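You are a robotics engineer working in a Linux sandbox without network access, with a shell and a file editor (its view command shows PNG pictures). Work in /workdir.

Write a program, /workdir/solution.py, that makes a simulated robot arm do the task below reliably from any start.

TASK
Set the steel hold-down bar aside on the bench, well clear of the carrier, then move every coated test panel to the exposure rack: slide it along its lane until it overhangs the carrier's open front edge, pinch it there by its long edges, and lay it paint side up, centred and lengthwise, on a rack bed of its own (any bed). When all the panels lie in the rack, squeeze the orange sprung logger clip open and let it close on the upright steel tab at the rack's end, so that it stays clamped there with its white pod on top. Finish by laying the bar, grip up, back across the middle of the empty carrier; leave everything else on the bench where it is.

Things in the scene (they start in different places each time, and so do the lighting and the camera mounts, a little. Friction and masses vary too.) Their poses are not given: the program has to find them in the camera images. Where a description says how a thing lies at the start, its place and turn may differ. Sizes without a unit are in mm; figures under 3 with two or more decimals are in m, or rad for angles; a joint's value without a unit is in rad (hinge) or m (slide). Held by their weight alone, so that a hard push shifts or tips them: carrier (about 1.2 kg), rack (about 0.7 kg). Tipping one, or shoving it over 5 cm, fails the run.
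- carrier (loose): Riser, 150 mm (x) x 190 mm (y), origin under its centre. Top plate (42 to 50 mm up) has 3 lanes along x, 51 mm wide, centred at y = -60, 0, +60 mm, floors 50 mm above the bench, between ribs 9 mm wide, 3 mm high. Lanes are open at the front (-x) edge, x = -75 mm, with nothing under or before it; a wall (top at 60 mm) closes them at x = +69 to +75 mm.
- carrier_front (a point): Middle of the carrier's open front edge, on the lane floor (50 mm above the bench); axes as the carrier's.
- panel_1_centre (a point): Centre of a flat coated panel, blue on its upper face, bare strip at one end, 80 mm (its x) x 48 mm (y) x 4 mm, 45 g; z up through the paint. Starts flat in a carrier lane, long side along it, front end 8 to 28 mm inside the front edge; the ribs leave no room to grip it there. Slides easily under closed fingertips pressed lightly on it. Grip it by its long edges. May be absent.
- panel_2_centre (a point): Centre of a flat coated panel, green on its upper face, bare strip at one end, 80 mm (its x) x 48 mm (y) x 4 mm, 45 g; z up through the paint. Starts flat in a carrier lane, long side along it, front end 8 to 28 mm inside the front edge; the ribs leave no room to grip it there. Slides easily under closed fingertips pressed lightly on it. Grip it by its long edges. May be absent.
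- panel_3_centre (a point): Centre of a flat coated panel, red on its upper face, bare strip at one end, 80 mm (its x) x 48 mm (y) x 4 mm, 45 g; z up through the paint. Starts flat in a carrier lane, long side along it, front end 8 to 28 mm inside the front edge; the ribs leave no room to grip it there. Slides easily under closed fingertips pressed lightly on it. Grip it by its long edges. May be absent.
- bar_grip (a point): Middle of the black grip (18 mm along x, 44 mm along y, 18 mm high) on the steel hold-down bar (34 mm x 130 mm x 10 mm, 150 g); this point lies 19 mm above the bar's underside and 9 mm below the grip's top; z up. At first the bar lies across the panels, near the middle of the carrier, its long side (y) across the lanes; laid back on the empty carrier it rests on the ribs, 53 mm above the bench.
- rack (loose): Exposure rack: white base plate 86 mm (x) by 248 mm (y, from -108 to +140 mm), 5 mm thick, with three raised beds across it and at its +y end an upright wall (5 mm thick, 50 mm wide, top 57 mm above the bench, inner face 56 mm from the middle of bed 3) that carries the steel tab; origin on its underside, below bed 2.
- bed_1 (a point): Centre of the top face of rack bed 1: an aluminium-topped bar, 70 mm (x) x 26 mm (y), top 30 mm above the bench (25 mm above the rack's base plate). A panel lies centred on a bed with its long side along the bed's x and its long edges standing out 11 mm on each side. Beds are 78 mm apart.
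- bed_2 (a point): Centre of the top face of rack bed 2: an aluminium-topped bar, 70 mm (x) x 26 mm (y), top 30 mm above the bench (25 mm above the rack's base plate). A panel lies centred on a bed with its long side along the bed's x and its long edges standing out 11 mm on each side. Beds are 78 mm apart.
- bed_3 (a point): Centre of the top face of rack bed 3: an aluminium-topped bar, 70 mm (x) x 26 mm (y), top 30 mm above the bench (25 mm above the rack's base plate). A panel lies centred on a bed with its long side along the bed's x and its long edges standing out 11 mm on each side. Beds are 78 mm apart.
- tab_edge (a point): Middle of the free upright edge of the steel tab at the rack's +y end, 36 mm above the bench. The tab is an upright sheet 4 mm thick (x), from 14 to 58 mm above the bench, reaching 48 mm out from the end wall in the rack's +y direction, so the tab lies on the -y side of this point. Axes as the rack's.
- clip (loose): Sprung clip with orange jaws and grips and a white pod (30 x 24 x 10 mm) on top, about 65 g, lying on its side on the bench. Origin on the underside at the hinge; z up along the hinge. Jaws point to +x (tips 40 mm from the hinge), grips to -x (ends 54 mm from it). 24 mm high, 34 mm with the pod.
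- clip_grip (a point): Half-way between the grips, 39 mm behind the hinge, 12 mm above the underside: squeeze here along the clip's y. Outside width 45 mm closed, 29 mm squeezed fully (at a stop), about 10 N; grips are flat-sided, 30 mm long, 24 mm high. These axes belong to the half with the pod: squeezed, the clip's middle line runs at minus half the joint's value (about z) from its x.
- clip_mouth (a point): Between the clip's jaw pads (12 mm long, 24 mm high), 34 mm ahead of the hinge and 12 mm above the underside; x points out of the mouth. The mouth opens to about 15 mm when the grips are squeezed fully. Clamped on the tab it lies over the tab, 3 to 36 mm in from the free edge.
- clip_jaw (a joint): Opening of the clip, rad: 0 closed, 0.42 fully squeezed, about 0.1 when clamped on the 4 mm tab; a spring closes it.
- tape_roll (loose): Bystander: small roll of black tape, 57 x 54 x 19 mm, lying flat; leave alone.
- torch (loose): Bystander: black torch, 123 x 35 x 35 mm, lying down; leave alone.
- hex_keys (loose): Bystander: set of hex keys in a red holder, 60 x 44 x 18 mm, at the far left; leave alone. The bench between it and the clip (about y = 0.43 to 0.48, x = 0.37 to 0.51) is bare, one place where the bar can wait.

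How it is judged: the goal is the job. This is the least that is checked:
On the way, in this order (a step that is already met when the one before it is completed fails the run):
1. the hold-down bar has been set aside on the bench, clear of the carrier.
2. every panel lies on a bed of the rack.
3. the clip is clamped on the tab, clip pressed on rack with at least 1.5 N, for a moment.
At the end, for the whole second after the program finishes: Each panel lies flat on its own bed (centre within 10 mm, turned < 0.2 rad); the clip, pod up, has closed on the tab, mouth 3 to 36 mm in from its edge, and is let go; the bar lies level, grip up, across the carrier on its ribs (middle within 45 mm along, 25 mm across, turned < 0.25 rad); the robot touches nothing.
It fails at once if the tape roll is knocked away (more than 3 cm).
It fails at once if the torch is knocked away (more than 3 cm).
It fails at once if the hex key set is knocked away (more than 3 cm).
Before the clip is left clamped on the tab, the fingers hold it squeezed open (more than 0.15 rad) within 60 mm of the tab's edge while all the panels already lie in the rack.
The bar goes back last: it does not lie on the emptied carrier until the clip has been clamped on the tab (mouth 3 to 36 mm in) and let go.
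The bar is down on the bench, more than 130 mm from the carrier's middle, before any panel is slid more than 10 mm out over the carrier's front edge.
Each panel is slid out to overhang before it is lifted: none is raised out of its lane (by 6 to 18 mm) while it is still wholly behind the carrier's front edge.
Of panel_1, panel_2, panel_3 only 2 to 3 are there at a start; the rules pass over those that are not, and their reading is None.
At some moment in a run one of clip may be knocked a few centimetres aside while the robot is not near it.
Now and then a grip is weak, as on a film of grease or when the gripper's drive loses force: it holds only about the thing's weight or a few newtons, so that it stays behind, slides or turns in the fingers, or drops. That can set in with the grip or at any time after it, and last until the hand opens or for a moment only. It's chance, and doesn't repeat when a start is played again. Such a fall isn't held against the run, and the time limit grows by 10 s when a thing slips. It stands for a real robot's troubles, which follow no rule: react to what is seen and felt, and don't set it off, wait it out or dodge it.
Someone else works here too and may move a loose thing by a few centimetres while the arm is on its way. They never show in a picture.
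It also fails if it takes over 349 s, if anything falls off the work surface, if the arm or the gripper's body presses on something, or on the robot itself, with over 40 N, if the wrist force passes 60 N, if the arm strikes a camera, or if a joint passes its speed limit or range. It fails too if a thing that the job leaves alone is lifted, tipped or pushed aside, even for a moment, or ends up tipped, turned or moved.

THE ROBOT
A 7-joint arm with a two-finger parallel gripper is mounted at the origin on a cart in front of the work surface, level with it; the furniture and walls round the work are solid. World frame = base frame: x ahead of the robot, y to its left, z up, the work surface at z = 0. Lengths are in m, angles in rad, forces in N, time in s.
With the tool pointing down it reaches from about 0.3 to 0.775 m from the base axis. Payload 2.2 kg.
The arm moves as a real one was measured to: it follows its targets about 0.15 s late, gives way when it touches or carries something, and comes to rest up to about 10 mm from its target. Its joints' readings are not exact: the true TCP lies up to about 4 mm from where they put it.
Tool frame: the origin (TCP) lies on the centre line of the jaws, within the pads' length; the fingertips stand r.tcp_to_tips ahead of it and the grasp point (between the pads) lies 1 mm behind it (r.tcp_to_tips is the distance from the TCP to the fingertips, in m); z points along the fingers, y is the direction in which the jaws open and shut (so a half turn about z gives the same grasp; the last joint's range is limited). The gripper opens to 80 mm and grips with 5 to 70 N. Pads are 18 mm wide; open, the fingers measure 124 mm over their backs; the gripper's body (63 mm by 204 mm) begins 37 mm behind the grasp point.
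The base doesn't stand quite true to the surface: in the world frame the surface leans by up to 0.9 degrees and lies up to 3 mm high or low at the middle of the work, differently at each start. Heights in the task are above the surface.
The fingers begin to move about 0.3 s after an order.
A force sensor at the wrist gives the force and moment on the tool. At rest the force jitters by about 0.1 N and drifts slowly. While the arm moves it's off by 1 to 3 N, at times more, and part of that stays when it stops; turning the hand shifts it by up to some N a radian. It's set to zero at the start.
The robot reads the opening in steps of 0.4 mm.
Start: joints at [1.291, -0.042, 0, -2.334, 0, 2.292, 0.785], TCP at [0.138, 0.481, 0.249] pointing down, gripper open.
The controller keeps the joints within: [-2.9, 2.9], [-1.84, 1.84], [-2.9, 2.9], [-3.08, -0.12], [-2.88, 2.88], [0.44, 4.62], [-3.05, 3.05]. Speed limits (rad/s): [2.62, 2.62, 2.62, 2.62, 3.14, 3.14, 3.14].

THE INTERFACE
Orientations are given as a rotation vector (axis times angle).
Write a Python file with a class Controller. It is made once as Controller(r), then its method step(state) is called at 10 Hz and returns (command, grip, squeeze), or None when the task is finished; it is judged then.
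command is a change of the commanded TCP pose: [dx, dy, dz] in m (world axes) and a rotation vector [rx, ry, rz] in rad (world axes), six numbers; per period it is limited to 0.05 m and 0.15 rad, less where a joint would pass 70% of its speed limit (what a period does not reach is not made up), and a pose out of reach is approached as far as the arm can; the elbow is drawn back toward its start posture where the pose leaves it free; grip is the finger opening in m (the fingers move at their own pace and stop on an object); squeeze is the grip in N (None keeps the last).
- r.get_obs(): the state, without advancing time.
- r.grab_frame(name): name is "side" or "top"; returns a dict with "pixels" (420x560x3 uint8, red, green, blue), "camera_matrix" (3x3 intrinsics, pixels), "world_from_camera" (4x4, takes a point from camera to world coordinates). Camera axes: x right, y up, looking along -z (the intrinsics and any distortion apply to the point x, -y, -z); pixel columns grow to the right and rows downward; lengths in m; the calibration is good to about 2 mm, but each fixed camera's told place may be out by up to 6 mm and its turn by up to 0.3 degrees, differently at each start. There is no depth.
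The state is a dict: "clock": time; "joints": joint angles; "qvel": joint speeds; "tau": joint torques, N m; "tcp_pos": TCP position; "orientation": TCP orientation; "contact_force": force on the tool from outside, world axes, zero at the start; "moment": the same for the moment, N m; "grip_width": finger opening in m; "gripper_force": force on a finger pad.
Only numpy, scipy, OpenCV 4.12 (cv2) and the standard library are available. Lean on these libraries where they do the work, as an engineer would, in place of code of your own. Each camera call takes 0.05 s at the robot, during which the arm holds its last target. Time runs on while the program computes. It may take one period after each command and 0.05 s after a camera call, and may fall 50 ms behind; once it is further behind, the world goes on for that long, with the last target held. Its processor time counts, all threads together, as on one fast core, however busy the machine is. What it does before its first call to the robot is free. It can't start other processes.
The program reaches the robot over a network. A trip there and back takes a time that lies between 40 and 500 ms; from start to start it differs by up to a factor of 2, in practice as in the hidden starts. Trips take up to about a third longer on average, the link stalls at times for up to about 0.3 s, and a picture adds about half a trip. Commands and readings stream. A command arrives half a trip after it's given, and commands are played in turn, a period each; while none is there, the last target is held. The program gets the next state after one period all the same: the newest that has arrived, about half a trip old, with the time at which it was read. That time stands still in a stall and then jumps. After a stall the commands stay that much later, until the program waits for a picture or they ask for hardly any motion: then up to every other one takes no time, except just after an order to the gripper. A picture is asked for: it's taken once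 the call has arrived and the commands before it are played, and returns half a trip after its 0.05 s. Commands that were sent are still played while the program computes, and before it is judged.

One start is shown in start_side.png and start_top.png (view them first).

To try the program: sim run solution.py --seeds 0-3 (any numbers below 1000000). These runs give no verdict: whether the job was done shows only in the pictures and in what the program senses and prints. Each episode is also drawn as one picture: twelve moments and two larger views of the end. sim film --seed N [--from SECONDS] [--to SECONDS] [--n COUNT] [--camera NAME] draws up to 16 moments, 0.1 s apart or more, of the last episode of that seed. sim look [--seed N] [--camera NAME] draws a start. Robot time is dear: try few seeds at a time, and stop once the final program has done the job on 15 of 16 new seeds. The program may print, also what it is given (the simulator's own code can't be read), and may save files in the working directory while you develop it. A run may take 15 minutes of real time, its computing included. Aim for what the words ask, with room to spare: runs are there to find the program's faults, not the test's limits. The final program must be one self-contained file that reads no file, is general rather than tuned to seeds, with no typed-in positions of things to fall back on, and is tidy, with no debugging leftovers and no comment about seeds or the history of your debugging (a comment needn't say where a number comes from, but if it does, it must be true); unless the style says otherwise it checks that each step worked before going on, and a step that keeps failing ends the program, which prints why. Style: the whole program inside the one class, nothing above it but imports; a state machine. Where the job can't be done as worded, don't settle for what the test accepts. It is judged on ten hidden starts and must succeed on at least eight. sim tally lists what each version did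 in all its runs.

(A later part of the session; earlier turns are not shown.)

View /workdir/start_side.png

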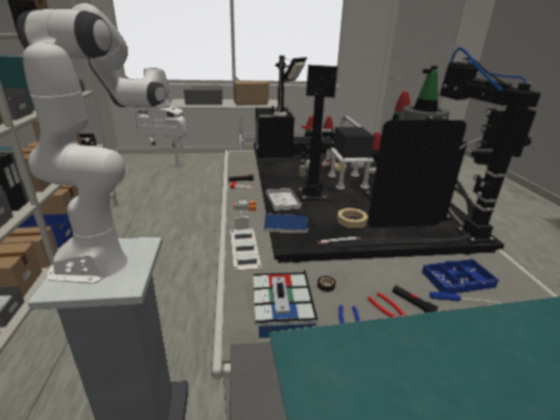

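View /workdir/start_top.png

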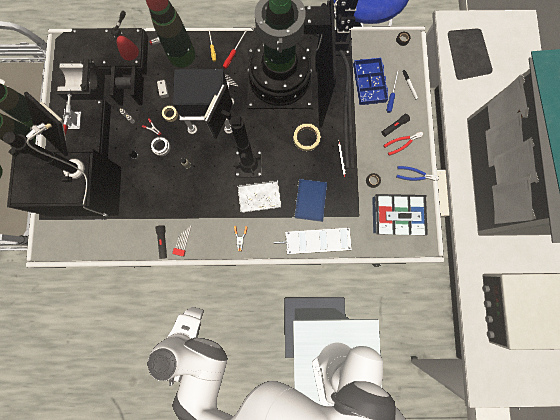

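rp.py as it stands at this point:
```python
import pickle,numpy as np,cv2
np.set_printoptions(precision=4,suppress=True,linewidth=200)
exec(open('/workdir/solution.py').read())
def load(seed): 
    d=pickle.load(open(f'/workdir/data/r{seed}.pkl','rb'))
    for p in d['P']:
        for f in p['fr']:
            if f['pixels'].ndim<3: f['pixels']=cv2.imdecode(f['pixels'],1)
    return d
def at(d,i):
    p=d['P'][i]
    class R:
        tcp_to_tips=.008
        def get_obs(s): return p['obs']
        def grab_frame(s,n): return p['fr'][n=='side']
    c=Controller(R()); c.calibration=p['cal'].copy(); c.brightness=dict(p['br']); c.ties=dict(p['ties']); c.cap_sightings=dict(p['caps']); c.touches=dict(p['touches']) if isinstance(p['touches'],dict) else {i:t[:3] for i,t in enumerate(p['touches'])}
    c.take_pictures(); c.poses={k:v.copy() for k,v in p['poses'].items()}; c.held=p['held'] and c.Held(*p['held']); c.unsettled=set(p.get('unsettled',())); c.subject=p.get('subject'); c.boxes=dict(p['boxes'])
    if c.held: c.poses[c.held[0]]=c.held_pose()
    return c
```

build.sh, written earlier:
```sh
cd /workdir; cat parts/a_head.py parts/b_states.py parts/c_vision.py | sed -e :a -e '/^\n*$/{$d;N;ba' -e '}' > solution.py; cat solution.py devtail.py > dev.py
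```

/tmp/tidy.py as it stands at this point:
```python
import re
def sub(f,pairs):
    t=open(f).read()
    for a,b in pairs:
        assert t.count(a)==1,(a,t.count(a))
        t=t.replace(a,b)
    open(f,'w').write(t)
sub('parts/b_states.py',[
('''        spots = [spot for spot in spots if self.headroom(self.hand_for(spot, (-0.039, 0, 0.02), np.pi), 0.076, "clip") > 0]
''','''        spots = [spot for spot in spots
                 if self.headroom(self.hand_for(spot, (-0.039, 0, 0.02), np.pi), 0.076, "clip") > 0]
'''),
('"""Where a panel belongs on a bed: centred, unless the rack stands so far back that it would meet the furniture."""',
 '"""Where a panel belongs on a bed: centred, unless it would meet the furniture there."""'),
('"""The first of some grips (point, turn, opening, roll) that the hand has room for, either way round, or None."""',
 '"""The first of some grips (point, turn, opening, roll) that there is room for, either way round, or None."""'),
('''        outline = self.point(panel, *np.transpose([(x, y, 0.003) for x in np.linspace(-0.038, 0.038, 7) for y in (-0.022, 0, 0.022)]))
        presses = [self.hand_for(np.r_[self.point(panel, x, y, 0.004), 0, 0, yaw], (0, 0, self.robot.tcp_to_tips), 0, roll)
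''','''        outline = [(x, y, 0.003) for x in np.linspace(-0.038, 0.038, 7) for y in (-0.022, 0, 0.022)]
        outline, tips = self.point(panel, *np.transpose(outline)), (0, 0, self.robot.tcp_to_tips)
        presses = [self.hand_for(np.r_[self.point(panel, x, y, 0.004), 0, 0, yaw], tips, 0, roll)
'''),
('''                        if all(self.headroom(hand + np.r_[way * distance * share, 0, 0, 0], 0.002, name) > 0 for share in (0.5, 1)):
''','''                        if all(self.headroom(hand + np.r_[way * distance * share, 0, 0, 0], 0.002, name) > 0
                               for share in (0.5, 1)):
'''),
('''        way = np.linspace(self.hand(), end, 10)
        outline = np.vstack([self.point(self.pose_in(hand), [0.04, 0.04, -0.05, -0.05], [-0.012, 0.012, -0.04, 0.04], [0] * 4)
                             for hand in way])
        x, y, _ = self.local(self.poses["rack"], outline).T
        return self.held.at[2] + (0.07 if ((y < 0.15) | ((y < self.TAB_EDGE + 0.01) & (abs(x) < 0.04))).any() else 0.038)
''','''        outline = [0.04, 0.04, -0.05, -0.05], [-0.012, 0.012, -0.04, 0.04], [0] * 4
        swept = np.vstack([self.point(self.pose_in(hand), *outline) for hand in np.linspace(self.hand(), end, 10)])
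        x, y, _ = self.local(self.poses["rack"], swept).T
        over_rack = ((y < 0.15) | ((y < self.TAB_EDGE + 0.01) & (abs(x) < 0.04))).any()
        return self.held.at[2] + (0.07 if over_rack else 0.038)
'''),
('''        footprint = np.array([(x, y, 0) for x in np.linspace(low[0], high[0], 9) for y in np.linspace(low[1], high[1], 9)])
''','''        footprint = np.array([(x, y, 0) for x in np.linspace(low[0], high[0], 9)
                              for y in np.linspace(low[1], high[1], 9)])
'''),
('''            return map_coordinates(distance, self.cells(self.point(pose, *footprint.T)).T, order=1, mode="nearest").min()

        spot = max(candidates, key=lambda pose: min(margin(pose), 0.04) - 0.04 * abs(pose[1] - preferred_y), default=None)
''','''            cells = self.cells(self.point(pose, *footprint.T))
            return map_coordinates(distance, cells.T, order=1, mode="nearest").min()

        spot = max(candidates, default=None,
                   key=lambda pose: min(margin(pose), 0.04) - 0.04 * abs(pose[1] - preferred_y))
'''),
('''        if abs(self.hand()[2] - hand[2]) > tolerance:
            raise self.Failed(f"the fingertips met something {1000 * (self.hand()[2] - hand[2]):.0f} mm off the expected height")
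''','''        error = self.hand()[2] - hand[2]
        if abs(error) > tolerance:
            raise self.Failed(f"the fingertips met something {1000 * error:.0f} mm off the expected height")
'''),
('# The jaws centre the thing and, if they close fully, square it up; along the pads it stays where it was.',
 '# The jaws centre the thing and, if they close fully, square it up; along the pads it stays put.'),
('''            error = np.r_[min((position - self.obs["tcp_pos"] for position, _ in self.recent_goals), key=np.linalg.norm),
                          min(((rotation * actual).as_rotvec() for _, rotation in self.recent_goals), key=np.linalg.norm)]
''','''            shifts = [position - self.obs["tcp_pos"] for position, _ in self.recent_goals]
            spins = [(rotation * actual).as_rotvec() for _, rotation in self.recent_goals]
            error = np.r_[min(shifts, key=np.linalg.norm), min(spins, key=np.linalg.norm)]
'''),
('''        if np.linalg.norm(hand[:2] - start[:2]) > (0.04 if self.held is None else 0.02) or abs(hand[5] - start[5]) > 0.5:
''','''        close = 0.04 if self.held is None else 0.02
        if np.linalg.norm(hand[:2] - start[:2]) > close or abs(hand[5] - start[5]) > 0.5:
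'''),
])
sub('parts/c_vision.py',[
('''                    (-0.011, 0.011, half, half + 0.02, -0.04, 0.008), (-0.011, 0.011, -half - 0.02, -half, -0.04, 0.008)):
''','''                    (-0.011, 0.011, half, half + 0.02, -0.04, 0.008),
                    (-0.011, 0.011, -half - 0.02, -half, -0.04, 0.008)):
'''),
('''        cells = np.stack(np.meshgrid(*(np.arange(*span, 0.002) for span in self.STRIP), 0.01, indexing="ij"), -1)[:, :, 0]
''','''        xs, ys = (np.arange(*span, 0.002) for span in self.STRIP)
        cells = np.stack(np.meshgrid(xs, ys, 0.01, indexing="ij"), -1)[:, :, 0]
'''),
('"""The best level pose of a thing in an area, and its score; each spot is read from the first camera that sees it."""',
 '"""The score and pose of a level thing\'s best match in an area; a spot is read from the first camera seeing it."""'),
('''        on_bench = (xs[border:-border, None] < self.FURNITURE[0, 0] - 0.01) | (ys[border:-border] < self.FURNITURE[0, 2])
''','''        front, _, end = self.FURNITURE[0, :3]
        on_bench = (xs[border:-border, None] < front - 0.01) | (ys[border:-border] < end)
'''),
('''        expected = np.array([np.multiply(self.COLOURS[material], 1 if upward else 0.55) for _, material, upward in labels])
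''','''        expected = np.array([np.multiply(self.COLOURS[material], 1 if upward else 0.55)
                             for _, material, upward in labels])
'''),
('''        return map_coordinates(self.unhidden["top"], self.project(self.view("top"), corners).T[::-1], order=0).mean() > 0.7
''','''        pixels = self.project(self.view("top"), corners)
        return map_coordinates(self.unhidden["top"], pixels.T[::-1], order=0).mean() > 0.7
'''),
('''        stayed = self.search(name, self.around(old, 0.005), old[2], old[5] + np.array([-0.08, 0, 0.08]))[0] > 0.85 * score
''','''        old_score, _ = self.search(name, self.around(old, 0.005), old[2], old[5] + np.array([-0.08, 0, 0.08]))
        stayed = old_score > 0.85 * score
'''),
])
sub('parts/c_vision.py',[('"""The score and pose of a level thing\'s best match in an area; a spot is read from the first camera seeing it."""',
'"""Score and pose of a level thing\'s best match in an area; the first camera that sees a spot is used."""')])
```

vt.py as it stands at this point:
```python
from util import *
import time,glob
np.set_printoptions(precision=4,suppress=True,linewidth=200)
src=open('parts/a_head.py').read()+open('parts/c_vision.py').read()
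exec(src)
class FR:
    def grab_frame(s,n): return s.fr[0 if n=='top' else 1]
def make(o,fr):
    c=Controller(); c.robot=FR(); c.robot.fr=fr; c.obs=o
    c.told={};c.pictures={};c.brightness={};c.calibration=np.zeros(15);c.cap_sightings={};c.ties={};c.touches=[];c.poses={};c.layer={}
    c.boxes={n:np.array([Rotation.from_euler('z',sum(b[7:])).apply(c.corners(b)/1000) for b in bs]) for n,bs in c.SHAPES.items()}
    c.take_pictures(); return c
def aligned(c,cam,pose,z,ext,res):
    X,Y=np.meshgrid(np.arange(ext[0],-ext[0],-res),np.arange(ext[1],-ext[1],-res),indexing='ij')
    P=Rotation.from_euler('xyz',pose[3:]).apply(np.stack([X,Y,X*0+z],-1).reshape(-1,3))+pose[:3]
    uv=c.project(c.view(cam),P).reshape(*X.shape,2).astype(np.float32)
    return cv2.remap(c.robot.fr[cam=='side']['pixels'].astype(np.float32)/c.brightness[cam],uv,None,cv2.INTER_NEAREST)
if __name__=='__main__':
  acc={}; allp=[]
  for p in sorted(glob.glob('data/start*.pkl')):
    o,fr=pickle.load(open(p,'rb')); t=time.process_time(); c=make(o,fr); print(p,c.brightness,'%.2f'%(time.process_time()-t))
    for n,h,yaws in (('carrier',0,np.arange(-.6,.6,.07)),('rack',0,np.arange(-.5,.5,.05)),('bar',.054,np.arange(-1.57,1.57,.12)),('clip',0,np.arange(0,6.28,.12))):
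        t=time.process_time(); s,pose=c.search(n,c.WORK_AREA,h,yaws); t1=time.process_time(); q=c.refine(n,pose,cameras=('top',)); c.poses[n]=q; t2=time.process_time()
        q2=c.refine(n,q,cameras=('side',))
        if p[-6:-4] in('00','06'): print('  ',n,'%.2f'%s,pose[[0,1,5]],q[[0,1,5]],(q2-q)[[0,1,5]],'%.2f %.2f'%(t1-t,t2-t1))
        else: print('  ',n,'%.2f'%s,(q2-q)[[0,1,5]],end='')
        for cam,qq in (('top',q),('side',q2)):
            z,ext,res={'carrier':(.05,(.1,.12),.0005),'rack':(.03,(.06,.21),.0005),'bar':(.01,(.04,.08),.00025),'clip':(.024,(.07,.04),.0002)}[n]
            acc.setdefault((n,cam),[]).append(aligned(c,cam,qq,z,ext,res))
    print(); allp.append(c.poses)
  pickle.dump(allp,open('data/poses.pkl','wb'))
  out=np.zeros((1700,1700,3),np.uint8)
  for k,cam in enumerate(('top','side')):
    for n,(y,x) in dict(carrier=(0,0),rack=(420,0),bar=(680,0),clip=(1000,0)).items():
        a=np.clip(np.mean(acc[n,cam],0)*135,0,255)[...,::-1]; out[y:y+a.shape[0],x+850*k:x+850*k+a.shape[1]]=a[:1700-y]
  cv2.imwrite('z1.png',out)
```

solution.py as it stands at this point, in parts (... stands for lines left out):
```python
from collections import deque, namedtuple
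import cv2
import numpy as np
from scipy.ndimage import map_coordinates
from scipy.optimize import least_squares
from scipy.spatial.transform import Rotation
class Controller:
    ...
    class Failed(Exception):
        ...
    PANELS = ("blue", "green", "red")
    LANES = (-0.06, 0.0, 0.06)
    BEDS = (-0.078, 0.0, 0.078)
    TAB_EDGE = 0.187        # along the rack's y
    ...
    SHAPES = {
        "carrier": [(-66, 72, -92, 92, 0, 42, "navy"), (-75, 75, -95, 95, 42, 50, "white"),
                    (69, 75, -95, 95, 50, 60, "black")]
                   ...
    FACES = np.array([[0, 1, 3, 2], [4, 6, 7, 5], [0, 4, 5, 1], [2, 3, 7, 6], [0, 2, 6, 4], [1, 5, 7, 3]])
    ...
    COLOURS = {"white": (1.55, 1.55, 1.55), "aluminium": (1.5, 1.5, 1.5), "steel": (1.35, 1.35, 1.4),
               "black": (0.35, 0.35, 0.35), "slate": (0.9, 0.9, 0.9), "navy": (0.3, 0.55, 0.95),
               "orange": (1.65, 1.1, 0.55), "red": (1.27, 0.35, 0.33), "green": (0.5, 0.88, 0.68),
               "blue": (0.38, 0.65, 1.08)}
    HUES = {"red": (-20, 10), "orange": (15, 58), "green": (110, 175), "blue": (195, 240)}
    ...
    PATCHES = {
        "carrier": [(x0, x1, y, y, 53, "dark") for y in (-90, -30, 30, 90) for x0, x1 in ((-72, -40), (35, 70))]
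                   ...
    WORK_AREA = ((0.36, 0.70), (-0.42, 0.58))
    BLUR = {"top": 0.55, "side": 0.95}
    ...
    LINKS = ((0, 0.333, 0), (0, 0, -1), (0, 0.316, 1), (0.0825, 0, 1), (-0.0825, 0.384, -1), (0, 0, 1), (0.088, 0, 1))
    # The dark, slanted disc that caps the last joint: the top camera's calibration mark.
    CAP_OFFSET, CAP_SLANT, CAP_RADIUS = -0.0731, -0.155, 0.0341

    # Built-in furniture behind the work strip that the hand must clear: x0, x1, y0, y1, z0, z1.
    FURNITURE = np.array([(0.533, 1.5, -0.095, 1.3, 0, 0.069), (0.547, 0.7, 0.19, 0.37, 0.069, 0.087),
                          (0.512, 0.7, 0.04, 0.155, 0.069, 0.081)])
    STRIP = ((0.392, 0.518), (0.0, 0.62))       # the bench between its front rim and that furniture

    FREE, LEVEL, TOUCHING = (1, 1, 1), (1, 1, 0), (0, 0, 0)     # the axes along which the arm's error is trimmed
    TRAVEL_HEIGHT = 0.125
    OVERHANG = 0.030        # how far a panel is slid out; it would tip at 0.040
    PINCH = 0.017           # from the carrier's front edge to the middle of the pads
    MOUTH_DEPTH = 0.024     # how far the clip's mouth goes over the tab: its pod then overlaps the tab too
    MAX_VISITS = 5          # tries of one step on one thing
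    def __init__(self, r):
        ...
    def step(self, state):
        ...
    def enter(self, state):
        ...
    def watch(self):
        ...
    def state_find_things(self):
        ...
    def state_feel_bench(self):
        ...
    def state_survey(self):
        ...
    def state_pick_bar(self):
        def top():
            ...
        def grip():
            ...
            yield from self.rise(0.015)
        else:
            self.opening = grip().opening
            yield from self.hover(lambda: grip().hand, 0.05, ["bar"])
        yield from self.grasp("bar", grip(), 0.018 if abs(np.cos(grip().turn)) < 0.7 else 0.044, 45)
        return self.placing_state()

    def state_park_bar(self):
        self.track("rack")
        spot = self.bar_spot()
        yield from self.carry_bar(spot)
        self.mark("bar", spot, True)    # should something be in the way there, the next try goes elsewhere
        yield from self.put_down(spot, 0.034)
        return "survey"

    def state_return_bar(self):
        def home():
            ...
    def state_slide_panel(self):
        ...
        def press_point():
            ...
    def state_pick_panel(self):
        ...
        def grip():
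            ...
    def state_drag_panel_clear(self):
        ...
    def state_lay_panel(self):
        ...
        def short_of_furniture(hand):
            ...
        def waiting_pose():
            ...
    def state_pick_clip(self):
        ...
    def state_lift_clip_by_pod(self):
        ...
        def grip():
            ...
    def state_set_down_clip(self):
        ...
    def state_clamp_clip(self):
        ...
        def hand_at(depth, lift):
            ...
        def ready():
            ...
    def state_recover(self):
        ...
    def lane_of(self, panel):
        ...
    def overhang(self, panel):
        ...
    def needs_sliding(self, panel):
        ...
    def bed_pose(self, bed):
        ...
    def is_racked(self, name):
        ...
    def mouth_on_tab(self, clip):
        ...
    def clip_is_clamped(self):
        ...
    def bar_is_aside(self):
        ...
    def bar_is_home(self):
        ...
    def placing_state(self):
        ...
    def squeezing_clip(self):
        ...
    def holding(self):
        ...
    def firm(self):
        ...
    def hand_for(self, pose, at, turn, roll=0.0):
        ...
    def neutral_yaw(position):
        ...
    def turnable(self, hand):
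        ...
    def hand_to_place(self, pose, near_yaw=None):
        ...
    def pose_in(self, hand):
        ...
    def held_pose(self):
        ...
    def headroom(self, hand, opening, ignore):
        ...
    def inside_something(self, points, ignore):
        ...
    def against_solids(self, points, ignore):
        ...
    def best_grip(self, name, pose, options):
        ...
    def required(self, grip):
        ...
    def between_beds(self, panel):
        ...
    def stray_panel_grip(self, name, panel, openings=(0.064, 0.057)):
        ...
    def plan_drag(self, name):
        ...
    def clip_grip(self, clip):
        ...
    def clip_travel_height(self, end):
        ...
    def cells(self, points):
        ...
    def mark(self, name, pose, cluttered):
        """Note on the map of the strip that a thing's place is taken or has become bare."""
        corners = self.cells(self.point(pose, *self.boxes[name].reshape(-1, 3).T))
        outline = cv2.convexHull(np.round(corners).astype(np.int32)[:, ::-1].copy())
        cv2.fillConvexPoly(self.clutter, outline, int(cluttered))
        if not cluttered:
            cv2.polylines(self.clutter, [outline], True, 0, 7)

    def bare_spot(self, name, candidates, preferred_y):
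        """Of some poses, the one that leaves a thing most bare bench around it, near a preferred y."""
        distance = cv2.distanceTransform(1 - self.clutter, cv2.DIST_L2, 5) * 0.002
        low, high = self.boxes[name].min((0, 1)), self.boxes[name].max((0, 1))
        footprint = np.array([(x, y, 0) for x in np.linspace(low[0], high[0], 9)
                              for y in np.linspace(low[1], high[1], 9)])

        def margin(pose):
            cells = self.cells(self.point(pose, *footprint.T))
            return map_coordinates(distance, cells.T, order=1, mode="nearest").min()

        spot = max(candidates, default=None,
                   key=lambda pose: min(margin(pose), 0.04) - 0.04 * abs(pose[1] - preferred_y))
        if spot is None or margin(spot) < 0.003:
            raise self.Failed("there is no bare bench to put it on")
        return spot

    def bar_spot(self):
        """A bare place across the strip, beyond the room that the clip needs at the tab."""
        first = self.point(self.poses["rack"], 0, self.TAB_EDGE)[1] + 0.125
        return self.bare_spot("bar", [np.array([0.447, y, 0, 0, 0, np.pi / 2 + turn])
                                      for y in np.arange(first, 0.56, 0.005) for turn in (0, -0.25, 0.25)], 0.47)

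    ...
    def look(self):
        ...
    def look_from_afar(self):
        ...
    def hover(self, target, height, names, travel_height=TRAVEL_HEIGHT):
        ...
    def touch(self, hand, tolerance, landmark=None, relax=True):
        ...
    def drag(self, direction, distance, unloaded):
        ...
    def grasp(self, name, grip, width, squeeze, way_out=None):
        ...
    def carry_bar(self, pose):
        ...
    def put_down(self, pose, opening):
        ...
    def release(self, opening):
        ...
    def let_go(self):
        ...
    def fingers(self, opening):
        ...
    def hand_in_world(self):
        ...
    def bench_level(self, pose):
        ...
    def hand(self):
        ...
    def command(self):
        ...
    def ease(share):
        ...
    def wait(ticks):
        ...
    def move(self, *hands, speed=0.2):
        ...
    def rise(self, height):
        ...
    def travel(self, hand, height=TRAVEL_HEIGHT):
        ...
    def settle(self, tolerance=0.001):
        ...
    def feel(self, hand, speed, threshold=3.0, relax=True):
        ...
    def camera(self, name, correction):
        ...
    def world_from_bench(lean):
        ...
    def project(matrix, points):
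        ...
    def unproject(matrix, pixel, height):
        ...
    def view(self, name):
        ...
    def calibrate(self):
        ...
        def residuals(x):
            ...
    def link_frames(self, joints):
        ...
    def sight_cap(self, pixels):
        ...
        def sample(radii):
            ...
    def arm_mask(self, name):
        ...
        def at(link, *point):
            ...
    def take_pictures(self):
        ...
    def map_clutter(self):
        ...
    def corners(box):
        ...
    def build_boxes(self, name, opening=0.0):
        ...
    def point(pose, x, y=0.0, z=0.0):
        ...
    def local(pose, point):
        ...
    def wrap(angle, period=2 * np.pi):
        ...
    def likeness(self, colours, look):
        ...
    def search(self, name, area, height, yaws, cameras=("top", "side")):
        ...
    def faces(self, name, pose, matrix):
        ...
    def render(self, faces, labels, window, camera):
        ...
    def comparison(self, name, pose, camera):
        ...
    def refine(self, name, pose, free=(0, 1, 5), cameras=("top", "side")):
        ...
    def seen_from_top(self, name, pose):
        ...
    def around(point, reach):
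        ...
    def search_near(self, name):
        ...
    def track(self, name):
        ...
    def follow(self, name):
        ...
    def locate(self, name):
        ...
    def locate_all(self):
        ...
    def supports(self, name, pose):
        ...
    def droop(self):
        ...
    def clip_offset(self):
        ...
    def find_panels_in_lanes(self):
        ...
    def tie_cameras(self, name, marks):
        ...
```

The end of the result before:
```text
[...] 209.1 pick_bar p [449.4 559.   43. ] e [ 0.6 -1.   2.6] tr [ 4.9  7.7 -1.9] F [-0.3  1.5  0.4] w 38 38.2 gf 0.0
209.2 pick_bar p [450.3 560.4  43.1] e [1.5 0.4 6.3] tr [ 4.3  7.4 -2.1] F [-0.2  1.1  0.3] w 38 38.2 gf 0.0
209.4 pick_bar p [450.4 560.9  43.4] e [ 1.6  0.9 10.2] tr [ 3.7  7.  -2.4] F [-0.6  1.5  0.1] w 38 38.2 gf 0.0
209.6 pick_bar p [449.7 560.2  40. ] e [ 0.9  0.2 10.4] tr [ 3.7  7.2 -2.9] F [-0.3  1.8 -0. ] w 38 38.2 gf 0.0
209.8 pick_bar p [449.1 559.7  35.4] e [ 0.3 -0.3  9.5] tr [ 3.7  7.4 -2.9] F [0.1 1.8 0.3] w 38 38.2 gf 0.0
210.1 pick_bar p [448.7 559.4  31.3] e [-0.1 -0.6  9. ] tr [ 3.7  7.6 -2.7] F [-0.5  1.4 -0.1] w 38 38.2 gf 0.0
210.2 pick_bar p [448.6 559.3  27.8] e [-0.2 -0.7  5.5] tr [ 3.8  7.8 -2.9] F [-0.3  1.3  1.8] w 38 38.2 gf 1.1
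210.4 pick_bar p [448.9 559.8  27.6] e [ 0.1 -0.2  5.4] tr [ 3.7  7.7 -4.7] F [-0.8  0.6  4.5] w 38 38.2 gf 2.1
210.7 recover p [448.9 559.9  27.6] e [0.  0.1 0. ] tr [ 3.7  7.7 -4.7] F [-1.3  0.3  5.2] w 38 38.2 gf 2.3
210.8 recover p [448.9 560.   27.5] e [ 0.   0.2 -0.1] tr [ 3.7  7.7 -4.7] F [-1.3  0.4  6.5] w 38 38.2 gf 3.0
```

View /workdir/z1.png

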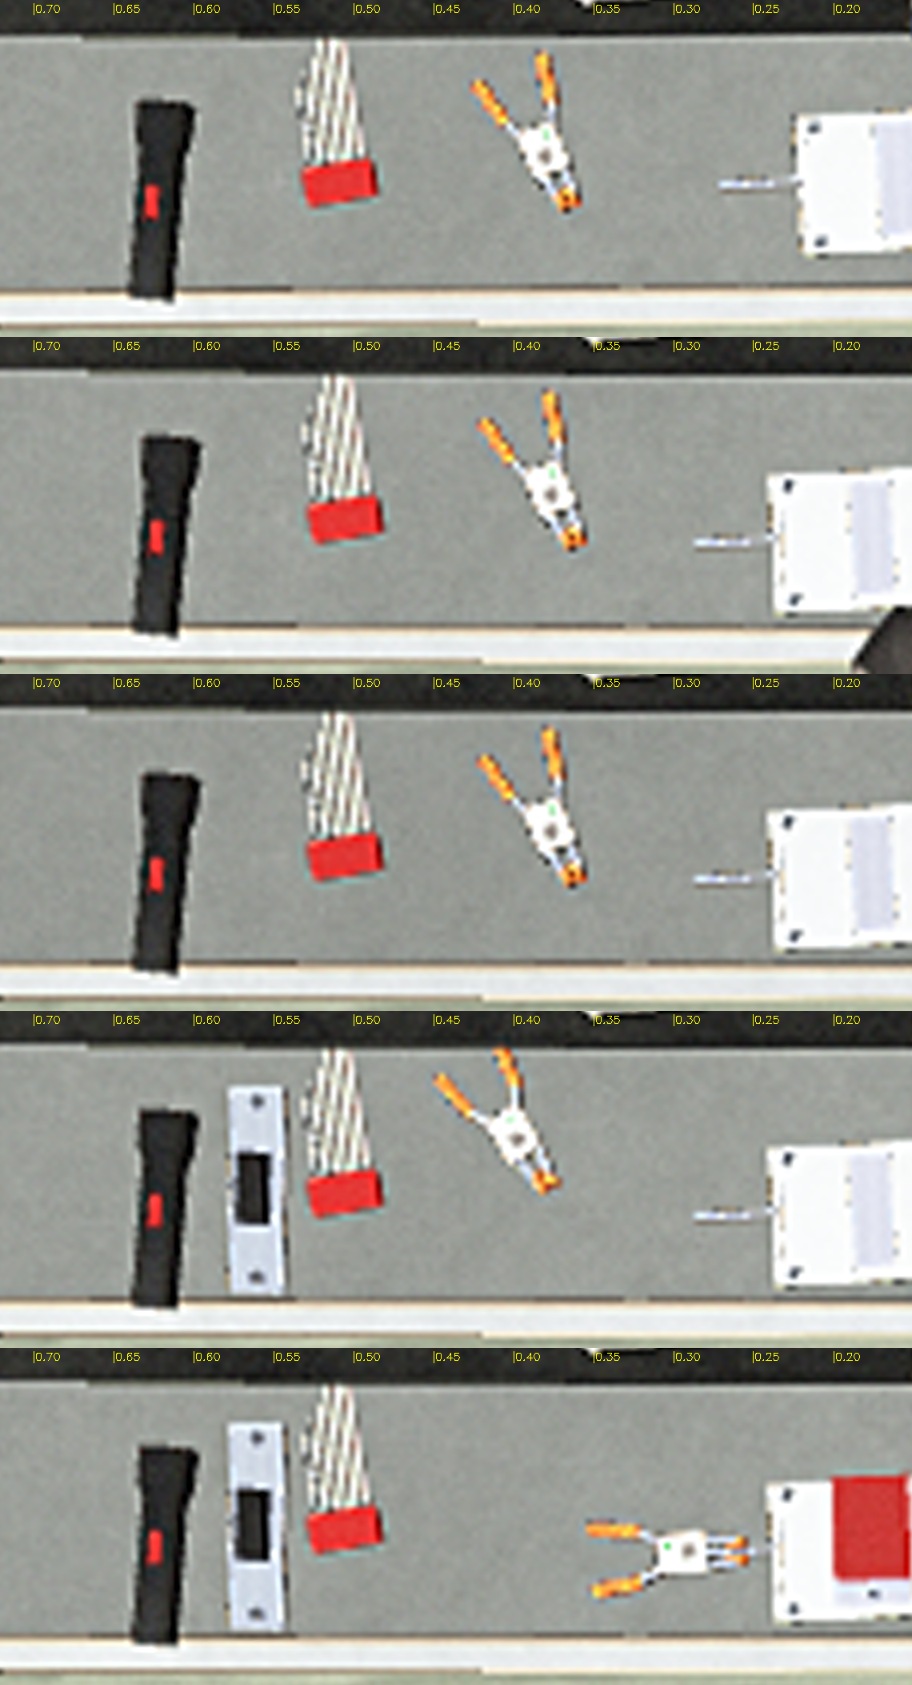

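```bash
cd /workdir && python3 - <<'E'
def sub(f,pairs):
    t=open(f).read()
    for a,b in pairs:
        assert t.count(a)==1,(a,t.count(a))
        t=t.replace(a,b)
    open(f,'w').write(t)
sub('parts/b_states.py',[
('''    def state_park_bar(self):
        self.track("rack")
''','''    def state_park_bar(self):
        if self.hand()[1] < 0:      # the arm does not hide the strip, where something may have moved meanwhile
            yield from self.look()
        self.track("rack")
'''),
('''    def bare_spot(self, name, candidates, preferred_y):
        """Of some poses, the one that leaves a thing most bare bench around it, near a preferred y."""
''','''    def bare_spot(self, name, candidates, preferred_y, fingertips=()):
        """Of some poses, the one with most bare bench around a thing and the fingertips on it, near a preferred y."""
'''),
('''                              for y in np.linspace(low[1], high[1], 9)])
''','''                              for y in np.linspace(low[1], high[1], 9)] + list(fingertips))
'''),
('''        return self.bare_spot("bar", [np.array([0.447, y, 0, 0, 0, np.pi / 2 + turn])
                                      for y in np.arange(first, 0.56, 0.005) for turn in (0, -0.25, 0.25)], 0.47)
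''','''        spots = [np.array([0.447, y, 0, 0, 0, np.pi / 2 + turn])
                 for y in np.arange(first, 0.6, 0.004) for turn in (0, -0.12, 0.12, -0.25, 0.25)]
        return self.bare_spot("bar", spots, 0.47, [(x, y, 0) for x in (-0.03, 0.03) for y in (-0.009, 0.009)])
'''),
])
sub('parts/a_head.py',[('(0.0, 0.62))  ','(0.0, 0.68))  ')])
E
bash build.sh; awk 'length>120' solution.py; cat > t5.py <<'E'
from rp import *
import time,glob
from scipy.ndimage import map_coordinates
g=np.random.default_rng(0)
for s in (0,1,2,3,4,5,6,7,8,9,10,11,12,14,15,110,203):
    try: d=load(s); c=at(d,3)
    except Exception as e: print(s,'skip',e); continue
    base=c.clutter.copy(); clip=c.poses['clip'].copy(); t=time.time(); sp=c.bar_spot(); t=time.time()-t; out=[]
    for dy in (0,.015,.03,.045):
        c.clutter=base.copy(); c.mark('clip',clip,False); c.mark('clip',clip+(0.01,dy,0,0,0,.15),True)
        try:
            q=c.bar_spot(); dist=cv2.distanceTransform(1-c.clutter,cv2.DIST_L2,5)*2
            fp=np.array([(x,y,0) for x in(-.017,.017) for y in np.linspace(-.065,.065,14)]+[(x,y,0) for x in(-.03,.03) for y in(-.009,.009)])
            out.append('y%.3f t%+.2f m%2.0f'%(q[1],q[5]-np.pi/2,map_coordinates(dist,c.cells(c.point(q,*fp.T)).T,order=1,mode='nearest').min()))
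        except c.Failed: out.append('NONE')
    print(s,'%.2fs clip y %.3f spot %.3f'%(t,clip[1],sp[1]),out)
E
python3 t5.py
```

```text
0 0.01s clip y 0.363 spot 0.466 ['y0.466 t+0.12 m21', 'y0.474 t+0.12 m13', 'y0.478 t+0.25 m 6', 'y0.350 t+0.12 m 8']
1 0.01s clip y 0.215 spot 0.470 ['y0.470 t+0.00 m48', 'y0.470 t+0.00 m48', 'y0.470 t+0.00 m48', 'y0.470 t+0.00 m48']
2 0.01s clip y 0.274 spot 0.469 ['y0.469 t+0.00 m46', 'y0.469 t+0.00 m46', 'y0.469 t+0.00 m46', 'y0.469 t+0.00 m46']
3 0.01s clip y 0.282 spot 0.469 ['y0.469 t+0.00 m44', 'y0.469 t+0.00 m44', 'y0.469 t+0.00 m44', 'y0.469 t+0.00 m44']
4 0.01s clip y 0.301 spot 0.461 ['y0.461 t+0.00 m43', 'y0.461 t+0.00 m43', 'y0.461 t+0.00 m43', 'y0.465 t+0.00 m36']
5 0.01s clip y 0.349 spot 0.449 ['y0.445 t+0.25 m33', 'y0.453 t+0.25 m25', 'y0.461 t+0.25 m19', 'y0.469 t+0.25 m11']
6 0.01s clip y 0.258 spot 0.470 ['y0.470 t+0.00 m64', 'y0.470 t+0.00 m64', 'y0.470 t+0.00 m64', 'y0.470 t+0.00 m64']
7 0.02s clip y 0.253 spot 0.452 ['y0.452 t+0.00 m41', 'y0.452 t+0.00 m41', 'y0.452 t+0.00 m41', 'y0.452 t+0.00 m41']
8 0.02s clip y 0.240 spot 0.472 ['y0.472 t+0.00 m46', 'y0.472 t+0.00 m46', 'y0.472 t+0.00 m46', 'y0.472 t+0.00 m46']
9 0.01s clip y 0.355 spot 0.471 ['y0.471 t+0.00 m47', 'y0.479 t-0.12 m40', 'y0.491 t-0.12 m36', 'y0.495 t+0.00 m29']
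10 0.01s clip y 0.290 spot 0.444 ['y0.444 t+0.00 m42', 'y0.444 t+0.00 m42', 'y0.444 t+0.00 m42', 'y0.448 t+0.00 m37']
11 0.01s clip y 0.307 spot 0.451 ['y0.451 t-0.12 m40', 'y0.451 t-0.12 m40', 'y0.455 t-0.12 m36', 'y0.463 t-0.12 m28']
12 0.01s clip y 0.418 spot 0.504 ['y0.504 t+0.25 m 8', 'y0.504 t+0.25 m 6', 'NONE', 'y0.404 t+0.25 m 2']
14 0.01s clip y 0.259 spot 0.459 ['y0.459 t+0.00 m41', 'y0.459 t+0.00 m41', 'y0.459 t+0.00 m41', 'y0.459 t+0.00 m41']
15 0.01s clip y 0.398 spot 0.490 ['y0.490 t+0.00 m22', 'y0.498 t-0.12 m13', 'y0.506 t-0.12 m 5', 'y0.370 t-0.25 m19']
110 0.01s clip y 0.310 spot 0.428 ['y0.428 t+0.00 m39', 'y0.436 t+0.00 m31', 'y0.444 t+0.00 m25', 'y0.452 t+0.00 m17']
203 0.01s clip y 0.375 spot 0.438 ['y0.438 t+0.25 m11', 'y0.442 t+0.25 m 1', 'y0.566 t-0.12 m 5', 'y0.566 t-0.12 m 5']
```

```bash
cd /workdir && sed -i 's/for y in np.linspace(low\[1\], high\[1\], 9)\] + list/for y in np.linspace(low[1], high[1], 23)] + list/' parts/b_states.py && bash build.sh && cat > t6.py <<'E'
from rp import *
import time
from scipy.ndimage import map_coordinates
rows=[]
for s in (0,12,15,203):
    d=load(s); c=at(d,3)
    base=c.clutter.copy(); clip=c.poses['clip'].copy(); ims=[]
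    for dy in (0,.015,.03,.045):
        c.clutter=base.copy(); c.mark('clip',clip,False); c.mark('clip',clip+(0.01,dy,0,0,0,.15),True)
        im=cv2.cvtColor(255-c.clutter*255,cv2.COLOR_GRAY2BGR); out=[]
        first=c.point(c.poses['rack'],0,c.TAB_EDGE)[1]+.125
        wide=[np.array([x,y,0,0,0,np.pi/2+t]) for y in np.arange(first,.6,.004) for t in np.arange(-1.5,1.6,.125) for x in np.arange(.407,.47,.01) if x-.065*np.cos(t)-.017*abs(np.sin(t))>.379 and x+.065*np.cos(t)+.017*abs(np.sin(t))<.516]
        for col,f in (((0,0,255),c.bar_spot),((0,160,0),lambda:c.bare_spot('bar',wide,.47,[(x,y,0) for x in(-.03,.03) for y in(-.009,.009)]))):
            try:
                q=f(); dist=cv2.distanceTransform(1-c.clutter,cv2.DIST_L2,5)*2
                fp=np.array([(x,y,0) for x in(-.017,.017) for y in np.linspace(-.065,.065,30)]+[(x,y,0) for x in(-.03,.03) for y in(-.009,.009)])
                out.append('x%.3f y%.3f t%+.2f m%2.0f'%(q[0],q[1],q[5]-np.pi/2,map_coordinates(dist,c.cells(c.point(q,*fp.T)).T,order=1,mode='nearest').min()))
                for u,v in c.cells(c.point(q,*fp.T)): cv2.circle(im,(int(v),int(u)),0,col)
            except c.Failed: out.append('NONE')
        print(s,dy,out); ims.append(cv2.copyMakeBorder(im[::-1,:120:-1],2,2,2,2,0))
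    rows.append(np.hstack(ims))
cv2.imwrite('z1.png',cv2.resize(np.vstack(rows),None,fx=2,fy=2,interpolation=0))
E
python3 t6.py
```

View /workdir/z1.png

```text
0 0 ['x0.447 y0.466 t+0.12 m21', 'x0.447 y0.466 t-0.50 m21']
0 0.015 ['x0.447 y0.474 t+0.12 m13', 'x0.447 y0.474 t-0.50 m14']
0 0.03 ['x0.447 y0.478 t+0.25 m 6', 'x0.447 y0.478 t-0.38 m 7']
0 0.045 ['x0.447 y0.350 t+0.12 m 8', 'x0.457 y0.350 t+0.88 m10']
12 0 ['x0.447 y0.504 t+0.25 m 8', 'x0.407 y0.436 t+1.50 m28']
12 0.015 ['x0.447 y0.504 t+0.25 m 6', 'x0.407 y0.440 t+1.50 m25']
12 0.03 ['NONE', 'x0.407 y0.444 t-1.50 m22']
12 0.045 ['NONE', 'x0.407 y0.404 t+1.50 m27']
15 0 ['x0.447 y0.490 t+0.00 m22', 'x0.447 y0.490 t+0.00 m22']
15 0.015 ['x0.447 y0.498 t+0.00 m14', 'x0.447 y0.498 t+0.00 m14']
15 0.03 ['x0.447 y0.506 t+0.00 m 6', 'x0.417 y0.470 t+1.25 m 5']
15 0.045 ['x0.447 y0.370 t-0.25 m19', 'x0.447 y0.370 t-0.25 m19']
203 0 ['x0.447 y0.438 t+0.25 m11', 'x0.407 y0.402 t+1.50 m17']
203 0.015 ['x0.447 y0.446 t+0.25 m 3', 'x0.407 y0.406 t+1.50 m14']
203 0.03 ['x0.447 y0.566 t-0.12 m 5', 'x0.407 y0.414 t-1.50 m12']
203 0.045 ['x0.447 y0.566 t-0.12 m 5', 'x0.407 y0.430 t-1.50 m12']
```

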